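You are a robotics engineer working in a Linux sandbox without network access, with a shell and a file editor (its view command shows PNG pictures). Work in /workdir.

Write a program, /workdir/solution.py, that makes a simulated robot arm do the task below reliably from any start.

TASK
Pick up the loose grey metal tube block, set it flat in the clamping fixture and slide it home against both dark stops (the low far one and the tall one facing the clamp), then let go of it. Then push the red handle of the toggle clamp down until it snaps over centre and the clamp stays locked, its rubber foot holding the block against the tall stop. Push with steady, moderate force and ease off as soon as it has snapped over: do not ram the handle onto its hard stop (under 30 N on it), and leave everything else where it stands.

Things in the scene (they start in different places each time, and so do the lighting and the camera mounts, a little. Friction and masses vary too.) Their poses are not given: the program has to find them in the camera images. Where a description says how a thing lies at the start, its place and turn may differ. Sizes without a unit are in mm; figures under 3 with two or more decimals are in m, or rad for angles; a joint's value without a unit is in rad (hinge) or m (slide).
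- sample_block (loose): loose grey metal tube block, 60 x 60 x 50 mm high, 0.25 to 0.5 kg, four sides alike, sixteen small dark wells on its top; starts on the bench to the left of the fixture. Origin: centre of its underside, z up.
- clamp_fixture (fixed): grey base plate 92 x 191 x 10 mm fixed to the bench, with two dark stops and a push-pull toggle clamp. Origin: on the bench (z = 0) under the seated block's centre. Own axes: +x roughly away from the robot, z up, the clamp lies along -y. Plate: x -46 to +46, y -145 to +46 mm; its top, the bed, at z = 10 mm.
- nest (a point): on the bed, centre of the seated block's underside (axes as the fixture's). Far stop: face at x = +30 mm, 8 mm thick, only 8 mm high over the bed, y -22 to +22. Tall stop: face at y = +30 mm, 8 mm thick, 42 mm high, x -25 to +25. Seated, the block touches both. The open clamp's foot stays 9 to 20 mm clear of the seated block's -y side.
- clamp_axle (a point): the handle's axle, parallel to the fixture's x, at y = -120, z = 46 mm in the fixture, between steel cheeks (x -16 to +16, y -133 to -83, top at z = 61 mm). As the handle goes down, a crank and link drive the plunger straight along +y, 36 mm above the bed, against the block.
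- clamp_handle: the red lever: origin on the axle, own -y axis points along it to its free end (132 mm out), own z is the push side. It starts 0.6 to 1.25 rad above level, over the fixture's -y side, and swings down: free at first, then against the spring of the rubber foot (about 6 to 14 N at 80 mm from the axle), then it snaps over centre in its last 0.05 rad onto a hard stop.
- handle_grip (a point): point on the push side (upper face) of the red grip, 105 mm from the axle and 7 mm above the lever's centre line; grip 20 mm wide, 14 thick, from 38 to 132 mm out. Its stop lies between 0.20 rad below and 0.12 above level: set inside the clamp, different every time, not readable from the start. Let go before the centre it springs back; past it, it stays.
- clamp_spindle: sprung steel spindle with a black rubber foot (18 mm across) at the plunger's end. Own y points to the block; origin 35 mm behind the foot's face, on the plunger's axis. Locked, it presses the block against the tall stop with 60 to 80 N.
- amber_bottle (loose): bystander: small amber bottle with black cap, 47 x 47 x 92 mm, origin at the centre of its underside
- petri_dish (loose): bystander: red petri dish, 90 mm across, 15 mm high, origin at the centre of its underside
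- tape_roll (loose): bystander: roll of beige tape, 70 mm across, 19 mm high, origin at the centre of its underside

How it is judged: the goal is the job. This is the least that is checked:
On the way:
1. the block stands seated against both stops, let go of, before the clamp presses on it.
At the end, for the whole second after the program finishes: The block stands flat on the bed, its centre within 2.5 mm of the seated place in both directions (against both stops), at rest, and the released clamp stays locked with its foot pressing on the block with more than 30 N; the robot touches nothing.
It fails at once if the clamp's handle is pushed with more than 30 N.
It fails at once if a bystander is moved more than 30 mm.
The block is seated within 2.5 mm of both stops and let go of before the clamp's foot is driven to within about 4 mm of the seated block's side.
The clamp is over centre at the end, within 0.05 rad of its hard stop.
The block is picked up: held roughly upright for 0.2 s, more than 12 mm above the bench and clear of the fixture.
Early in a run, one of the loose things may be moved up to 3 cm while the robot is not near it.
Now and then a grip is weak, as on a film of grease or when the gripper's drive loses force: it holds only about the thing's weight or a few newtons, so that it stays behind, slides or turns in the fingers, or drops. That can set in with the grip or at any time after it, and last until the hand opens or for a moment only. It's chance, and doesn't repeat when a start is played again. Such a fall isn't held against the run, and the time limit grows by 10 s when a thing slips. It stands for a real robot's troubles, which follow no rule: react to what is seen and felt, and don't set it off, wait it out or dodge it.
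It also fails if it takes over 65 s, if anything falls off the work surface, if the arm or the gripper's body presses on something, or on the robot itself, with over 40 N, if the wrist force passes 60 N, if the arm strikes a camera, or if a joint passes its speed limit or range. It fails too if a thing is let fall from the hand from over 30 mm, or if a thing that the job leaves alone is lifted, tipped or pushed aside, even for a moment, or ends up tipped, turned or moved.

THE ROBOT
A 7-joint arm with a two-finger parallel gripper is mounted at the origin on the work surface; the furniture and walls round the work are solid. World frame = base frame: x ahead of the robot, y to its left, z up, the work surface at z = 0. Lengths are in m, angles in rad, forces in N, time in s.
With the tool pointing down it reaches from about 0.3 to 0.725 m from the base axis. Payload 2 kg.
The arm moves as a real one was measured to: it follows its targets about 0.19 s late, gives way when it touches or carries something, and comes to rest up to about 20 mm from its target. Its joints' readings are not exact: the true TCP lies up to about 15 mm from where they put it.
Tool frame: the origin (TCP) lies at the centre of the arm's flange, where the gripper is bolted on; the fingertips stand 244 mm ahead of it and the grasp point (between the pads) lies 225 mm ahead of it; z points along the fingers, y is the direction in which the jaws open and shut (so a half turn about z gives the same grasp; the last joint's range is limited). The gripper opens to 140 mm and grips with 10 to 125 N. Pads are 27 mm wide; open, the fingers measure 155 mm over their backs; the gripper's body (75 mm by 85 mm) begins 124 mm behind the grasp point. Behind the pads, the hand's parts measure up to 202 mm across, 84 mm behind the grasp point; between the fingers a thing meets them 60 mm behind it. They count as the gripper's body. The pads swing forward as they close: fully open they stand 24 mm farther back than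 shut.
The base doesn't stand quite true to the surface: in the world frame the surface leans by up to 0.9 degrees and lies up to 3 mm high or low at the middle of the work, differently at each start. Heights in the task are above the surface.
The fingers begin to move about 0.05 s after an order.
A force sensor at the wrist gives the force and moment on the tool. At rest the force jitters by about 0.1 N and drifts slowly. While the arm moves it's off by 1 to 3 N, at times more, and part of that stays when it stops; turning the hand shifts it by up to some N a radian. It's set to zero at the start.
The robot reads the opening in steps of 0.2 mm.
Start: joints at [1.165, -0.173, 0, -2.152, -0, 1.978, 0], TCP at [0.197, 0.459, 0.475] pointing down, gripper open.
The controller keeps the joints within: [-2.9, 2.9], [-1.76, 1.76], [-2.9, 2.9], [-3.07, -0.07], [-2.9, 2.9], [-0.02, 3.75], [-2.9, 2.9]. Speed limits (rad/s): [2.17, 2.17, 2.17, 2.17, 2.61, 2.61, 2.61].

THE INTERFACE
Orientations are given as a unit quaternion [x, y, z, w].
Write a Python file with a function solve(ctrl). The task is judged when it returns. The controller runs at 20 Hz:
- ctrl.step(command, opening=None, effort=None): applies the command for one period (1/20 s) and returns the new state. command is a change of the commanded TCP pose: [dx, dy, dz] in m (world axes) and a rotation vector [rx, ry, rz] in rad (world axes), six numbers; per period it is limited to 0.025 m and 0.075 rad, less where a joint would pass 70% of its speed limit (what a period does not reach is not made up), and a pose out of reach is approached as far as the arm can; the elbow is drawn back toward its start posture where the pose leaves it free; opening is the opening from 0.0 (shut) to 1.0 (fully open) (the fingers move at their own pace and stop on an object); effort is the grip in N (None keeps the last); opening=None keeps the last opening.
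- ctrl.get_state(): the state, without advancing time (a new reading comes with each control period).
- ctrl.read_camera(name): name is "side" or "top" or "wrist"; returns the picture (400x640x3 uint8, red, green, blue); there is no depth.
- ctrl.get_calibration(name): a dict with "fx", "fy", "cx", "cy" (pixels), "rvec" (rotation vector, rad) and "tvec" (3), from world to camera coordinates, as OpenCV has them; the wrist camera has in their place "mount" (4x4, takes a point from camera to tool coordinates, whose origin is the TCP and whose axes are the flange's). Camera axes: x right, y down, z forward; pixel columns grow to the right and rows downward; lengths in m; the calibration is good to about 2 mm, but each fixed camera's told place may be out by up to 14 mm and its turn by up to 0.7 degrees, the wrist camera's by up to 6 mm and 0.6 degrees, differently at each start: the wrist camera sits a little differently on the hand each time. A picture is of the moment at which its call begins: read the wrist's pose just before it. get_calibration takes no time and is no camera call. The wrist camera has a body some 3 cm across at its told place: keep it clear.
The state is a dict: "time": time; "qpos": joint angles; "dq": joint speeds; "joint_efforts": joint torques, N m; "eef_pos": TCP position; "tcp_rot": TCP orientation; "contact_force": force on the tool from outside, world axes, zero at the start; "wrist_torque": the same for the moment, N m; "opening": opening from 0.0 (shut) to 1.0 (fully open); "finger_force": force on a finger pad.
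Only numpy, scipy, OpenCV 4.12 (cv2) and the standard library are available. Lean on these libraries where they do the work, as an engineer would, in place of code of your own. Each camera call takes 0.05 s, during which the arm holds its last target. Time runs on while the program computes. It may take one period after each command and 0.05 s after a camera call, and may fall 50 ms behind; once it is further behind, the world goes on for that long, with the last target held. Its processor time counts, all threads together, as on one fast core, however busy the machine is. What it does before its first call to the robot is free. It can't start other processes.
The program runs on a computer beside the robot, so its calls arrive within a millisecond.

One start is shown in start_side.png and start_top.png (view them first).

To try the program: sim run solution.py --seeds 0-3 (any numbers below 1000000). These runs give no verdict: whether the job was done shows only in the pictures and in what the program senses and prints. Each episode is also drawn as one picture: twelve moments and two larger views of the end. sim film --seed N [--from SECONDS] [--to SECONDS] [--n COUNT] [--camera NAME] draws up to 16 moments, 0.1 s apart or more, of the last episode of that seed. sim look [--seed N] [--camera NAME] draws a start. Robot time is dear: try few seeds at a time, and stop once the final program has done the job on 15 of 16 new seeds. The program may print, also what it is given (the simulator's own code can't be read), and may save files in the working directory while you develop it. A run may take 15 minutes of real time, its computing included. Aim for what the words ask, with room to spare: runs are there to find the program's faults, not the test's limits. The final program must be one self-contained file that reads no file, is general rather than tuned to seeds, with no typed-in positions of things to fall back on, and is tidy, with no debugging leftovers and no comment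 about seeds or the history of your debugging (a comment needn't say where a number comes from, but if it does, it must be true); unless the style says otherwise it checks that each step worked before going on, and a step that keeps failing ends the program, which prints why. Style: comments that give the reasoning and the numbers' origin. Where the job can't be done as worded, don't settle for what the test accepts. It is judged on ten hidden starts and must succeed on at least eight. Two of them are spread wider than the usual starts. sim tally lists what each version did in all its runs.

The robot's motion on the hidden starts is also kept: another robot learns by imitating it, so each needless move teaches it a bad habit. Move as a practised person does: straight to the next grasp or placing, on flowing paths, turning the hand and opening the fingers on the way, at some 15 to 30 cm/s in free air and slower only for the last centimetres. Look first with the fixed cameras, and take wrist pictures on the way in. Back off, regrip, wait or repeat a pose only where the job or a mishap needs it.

View /workdir/start_side.png

View /workdir/start_top.png

```bash
cd /workdir; ls -la; sim --help; sim run --help; sim look --help; sim film --help; nproc; python3 -c "import sys;print(sys.version)"; python3 -m pip list 2>/dev/null
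```

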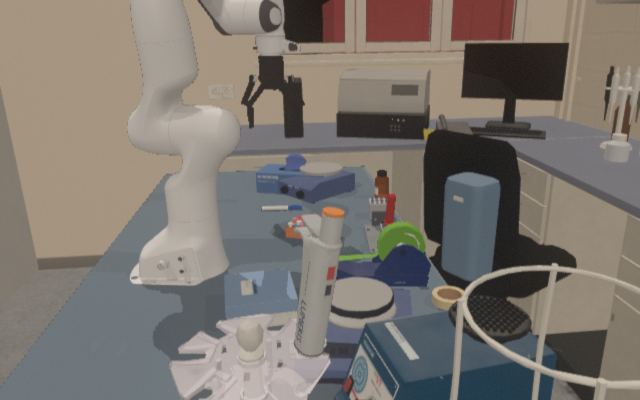

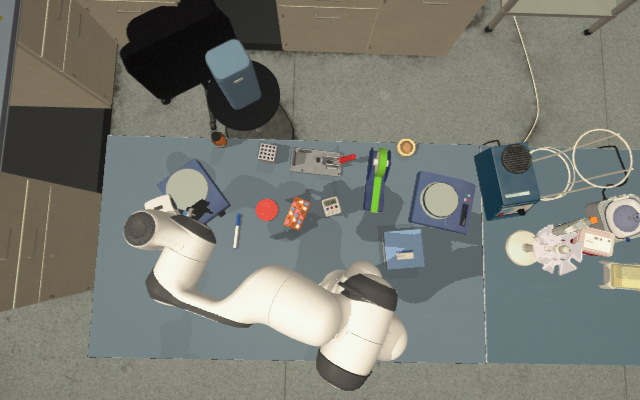

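```text
total 688
drwxr-xr-x  3 agent agent   4096 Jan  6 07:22 .
drwxr-xr-x 23 root  root    4096 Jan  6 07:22 ..
drwxr-xr-x  2 agent agent   4096 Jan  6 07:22 pics
-rw-r--r--  1 agent agent 325489 Jan  1  1970 start_side.png
-rw-r--r--  1 agent agent 361523 Jan  1  1970 start_top.png
usage: sim [-h] {run,look,film,tally} ...

positional arguments:
  {run,look,film,tally}

options:
  -h, --help            show this help message and exit
usage: sim run [-h] [--seeds SEEDS] [--film] program

positional arguments:
  program

options:
  -h, --help     show this help message and exit
  --seeds SEEDS
  --film
usage: sim look [-h] [--seed SEED] [--camera CAMERA]

options:
  -h, --help       show this help message and exit
  --seed SEED
  --camera CAMERA
usage: sim film [-h] [--seed SEED] [--from START] [--to STOP] [--n N]
                [--camera CAMERA]

options:
  -h, --help       show this help message and exit
  --seed SEED
  --from START
  --to STOP
  --n N
  --camera CAMERA
4
3.13.15 (main, Aug  5 2026, 12:25:43) [GCC 15.3.0]
```

```bash
cd /workdir; for s in 0 1 2 3; do sim look --seed $s --camera top; done; sim look --seed 0 --camera wrist; sim look --seed 0;  ls pics; python3 -c "import cv2,scipy,numpy;print(cv2.__version__,scipy.__version__,numpy.__version__)"; sim tally
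```

```text
picture: /workdir/pics/look_1.png
picture: /workdir/pics/look_2.png
picture: /workdir/pics/look_3.png
picture: /workdir/pics/look_4.png
picture: /workdir/pics/look_5.png
picture: /workdir/pics/look_6.png
look_1.png
look_2.png
look_3.png
look_4.png
look_5.png
look_6.png
4.12.0 1.16.1 2.3.5
no runs yet
```

```bash
cd /workdir; python3 -c "
import cv2,numpy as np
im=[cv2.imread(f'pics/look_{i}.png') for i in range(1,7)]
print([i.shape for i in im])
cv2.imwrite('a.png',np.vstack([np.hstack(im[0:2]),np.hstack(im[2:4]),np.hstack(im[4:6])]))
"
```

View /workdir/a.png

```text
[(400, 640, 3), (400, 640, 3), (400, 640, 3), (400, 640, 3), (400, 640, 3), (400, 640, 3)]
```

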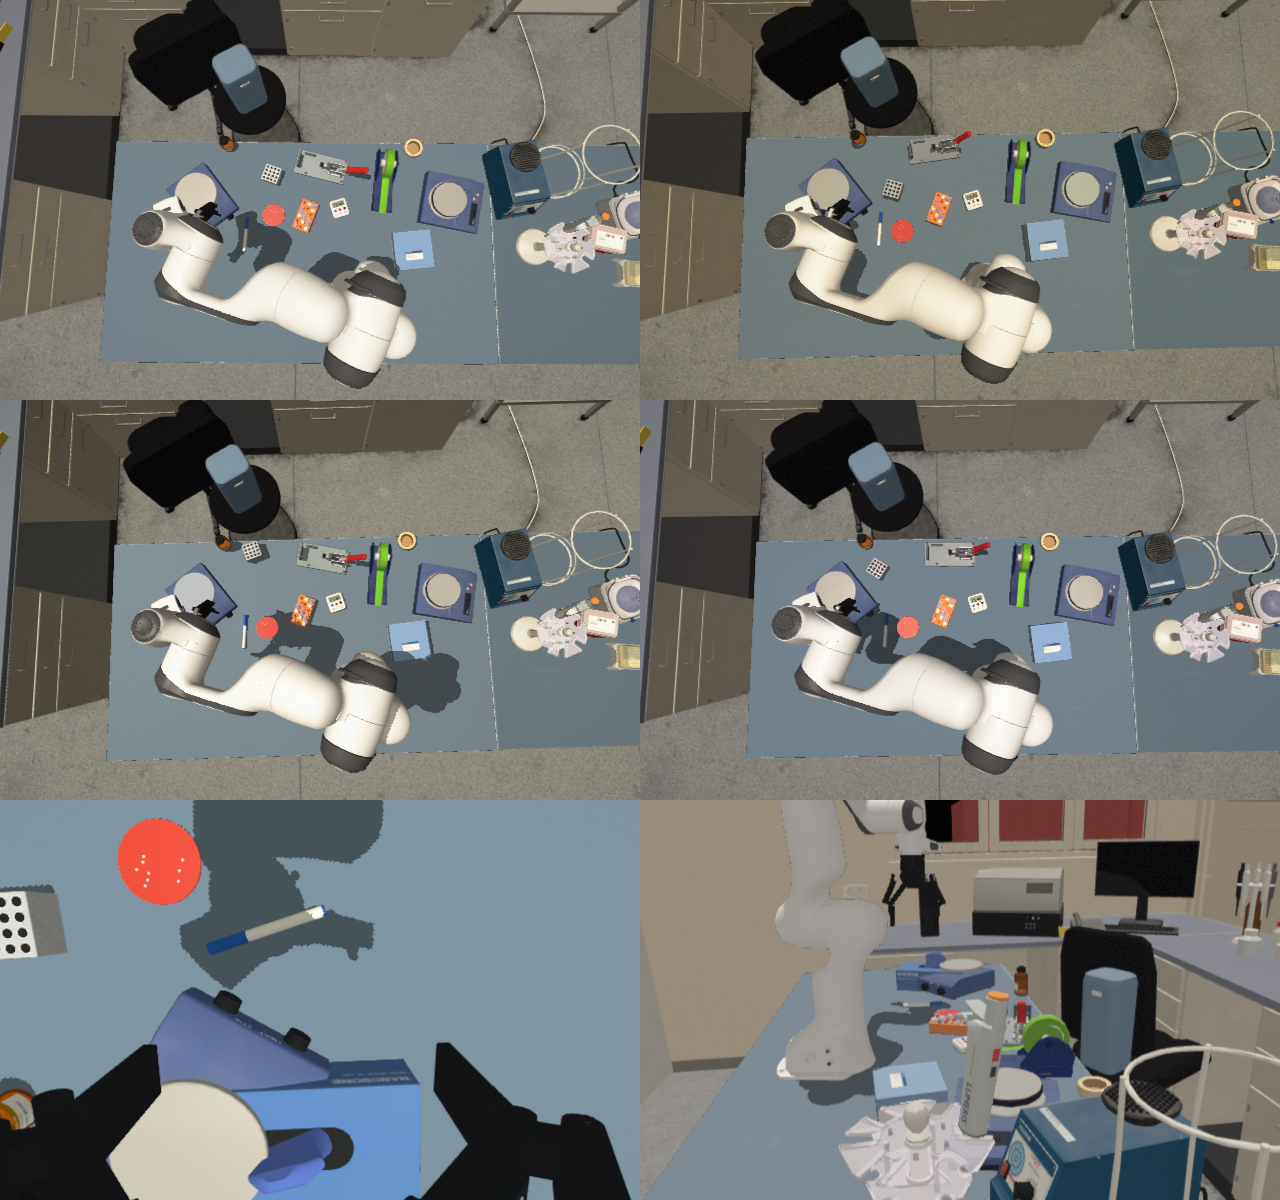

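```bash
cd /workdir; mkdir -p d; cat > p0.py <<'E'
import numpy as np, cv2, pickle
def solve(ctrl):
    s=ctrl.get_state(); print(s)
    d={'s':s}
    for n in ('top','side','wrist'):
        c=ctrl.get_calibration(n); print(n,c); d[n]=(c,ctrl.read_camera(n))
    pickle.dump(d,open('d/p0.pkl','wb'))
E
sim run p0.py --seeds 0; ls d pics
python3 -c "
import cv2,numpy as np
im=[cv2.resize(cv2.imread(f'pics/look_{i}.png')[115:235,200:440],None,fx=3.5,fy=3.5,interpolation=cv2.INTER_CUBIC) for i in range(1,5)]
cv2.imwrite('a.png',np.vstack([np.hstack(im[0:2]),np.hstack(im[2:4])]))
"
```

View /workdir/a.png

```text
seed 0: ran (1.45 s)
  peaks (forces smoothed over 0.04 s; joint_speed as a share of its limit): {'wrist_N': 0.04, 'joint_speed': 0.0}
  printed:
    {'time': 0.0, 'qpos': array([ 1.16499231e+00, -1.70590653e-01,  1.48769459e-05, -2.15259536e+00,
            6.95612701e-08,  1.97839136e+00,  1.44204721e-05]), 'dq': array([-0.00368364, -0.0013653 , -0.00321223, -0.00025736,  0.00134617,
            0.00577437,  0.00044986]), 'joint_efforts': array([ -0.1090483 , -26.46192292,  -0.28800162,  24.15135573,
             0.64178554,   2.61307375,  -0.02739411]), 'eef_pos': array([0.19746477, 0.45961224, 0.47326669]), 'tcp_rot': array([ 0.83509067,  0.55010936, -0.00150805,  0.00099492]), 'contact_force': array([0., 0., 0.]), 'wrist_torque': array([-0.00152784, -0.00098826, -0.00229811]), 'finger_force': 0.0, 'opening': 0.9999428571428571}
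    top {'fx': 379.4211811777505, 'fy': 379.4211811777505, 'cx': 315.70740236373547, 'cy': 193.37894162822798, 'rvec': array([ 2.149154  , -2.15666018,  0.12899852]), 'tvec': array([0.12763034, 0.35807627, 1.38377054])}
    side {'fx': 504.67748903492327, 'fy': 504.67748903492327, 'cx': 333.50132711427426, 'cy': 196.13347676020607, 'rvec': array([ 1.86164073, -0.14541508,  0.06515879]), 'tvec': array([-0.30401938,  0.15858934,  1.20732977])}
    wrist {'fx': 414.12097283999776, 'fy': 414.12097283999776, 'cx': 318.9107846318906, 'cy': 203.8320074658001, 'mount': array([[ 1.31742907e-04,  9.73237427e-01,  2.29801858e-01,
            -7.62180109e-02],
           [-9.99999916e-01,  3.93082660e-05,  4.06814033e-04,
            -1.33640987e-02],
           [ 3.86893530e-04, -2.29801892e-01,  9.73237351e-01,
             1.98844199e-02],
           [ 0.00000000e+00,  0.00000000e+00,  0.00000000e+00,
             1.00000000e+00]])}
1 run
d:
p0.pkl

pics:
look_1.png
look_2.png
look_3.png
look_4.png
look_5.png
look_6.png
```

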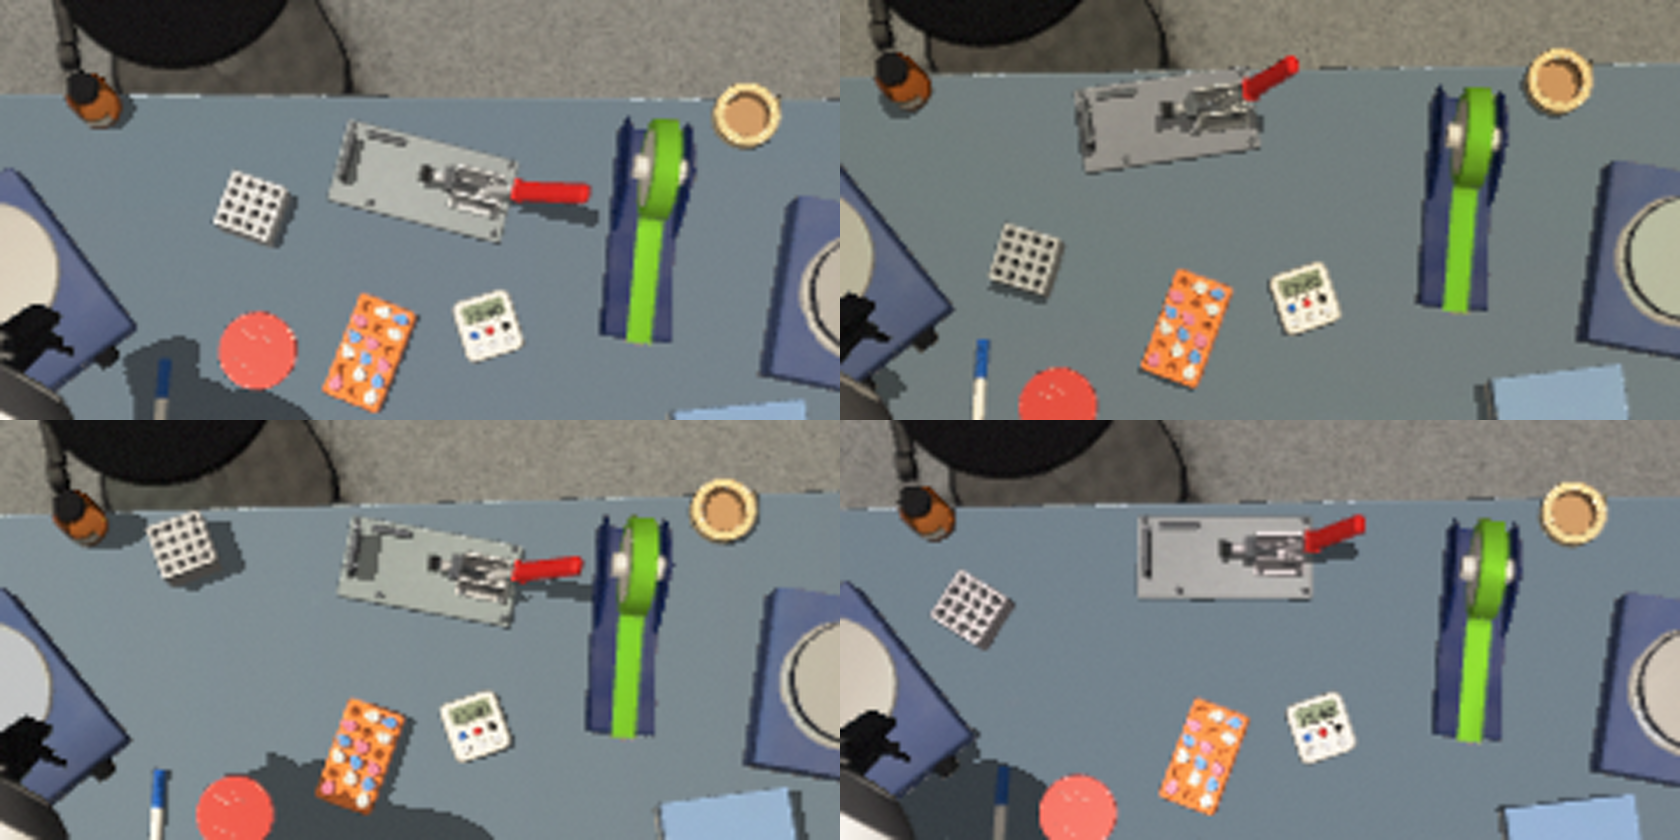

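```bash
cd /workdir; mkdir -p looks; time for s in $(seq 0 47); do p=$(sim look --seed $s --camera top | sed 's/picture: //'); mv $p looks/top_$s.png; done
cat > rect.py <<'E'
import pickle,cv2,numpy as np
d=pickle.load(open('d/p0.pkl','rb'));c=d['top'][0]
R=cv2.Rodrigues(c['rvec'])[0];t=c['tvec'];K=np.array([[c['fx'],0,c['cx']],[0,c['fy'],c['cy']],[0,0,1]])
print(-R.T@t)
def rect(im,z,res=.002):
    A=np.array([[0,-res,.8],[-res,0,.45],[0,0,z]])
    H=K@(R@A+np.outer(t,[0,0,1]))
    return cv2.warpPerspective(im,H,(int(.8/res),int(.5/res)),flags=cv2.INTER_CUBIC|cv2.WARP_INVERSE_MAP)
ims=[rect(cv2.imread(f'looks/top_{s}.png'),.01) for s in range(48)]
for k in range(2):
  cv2.imwrite(f'a{k}.png',np.vstack([np.hstack(ims[k*24+i*4:k*24+i*4+4]) for i in range(6)]))
E
python3 rect.py
```

View /workdir/a0.png

View /workdir/a1.png

```text
[0.18106634 0.11717524 1.41873675]

real	3m7.758s
user	0m2.199s
sys	0m0.769s
```

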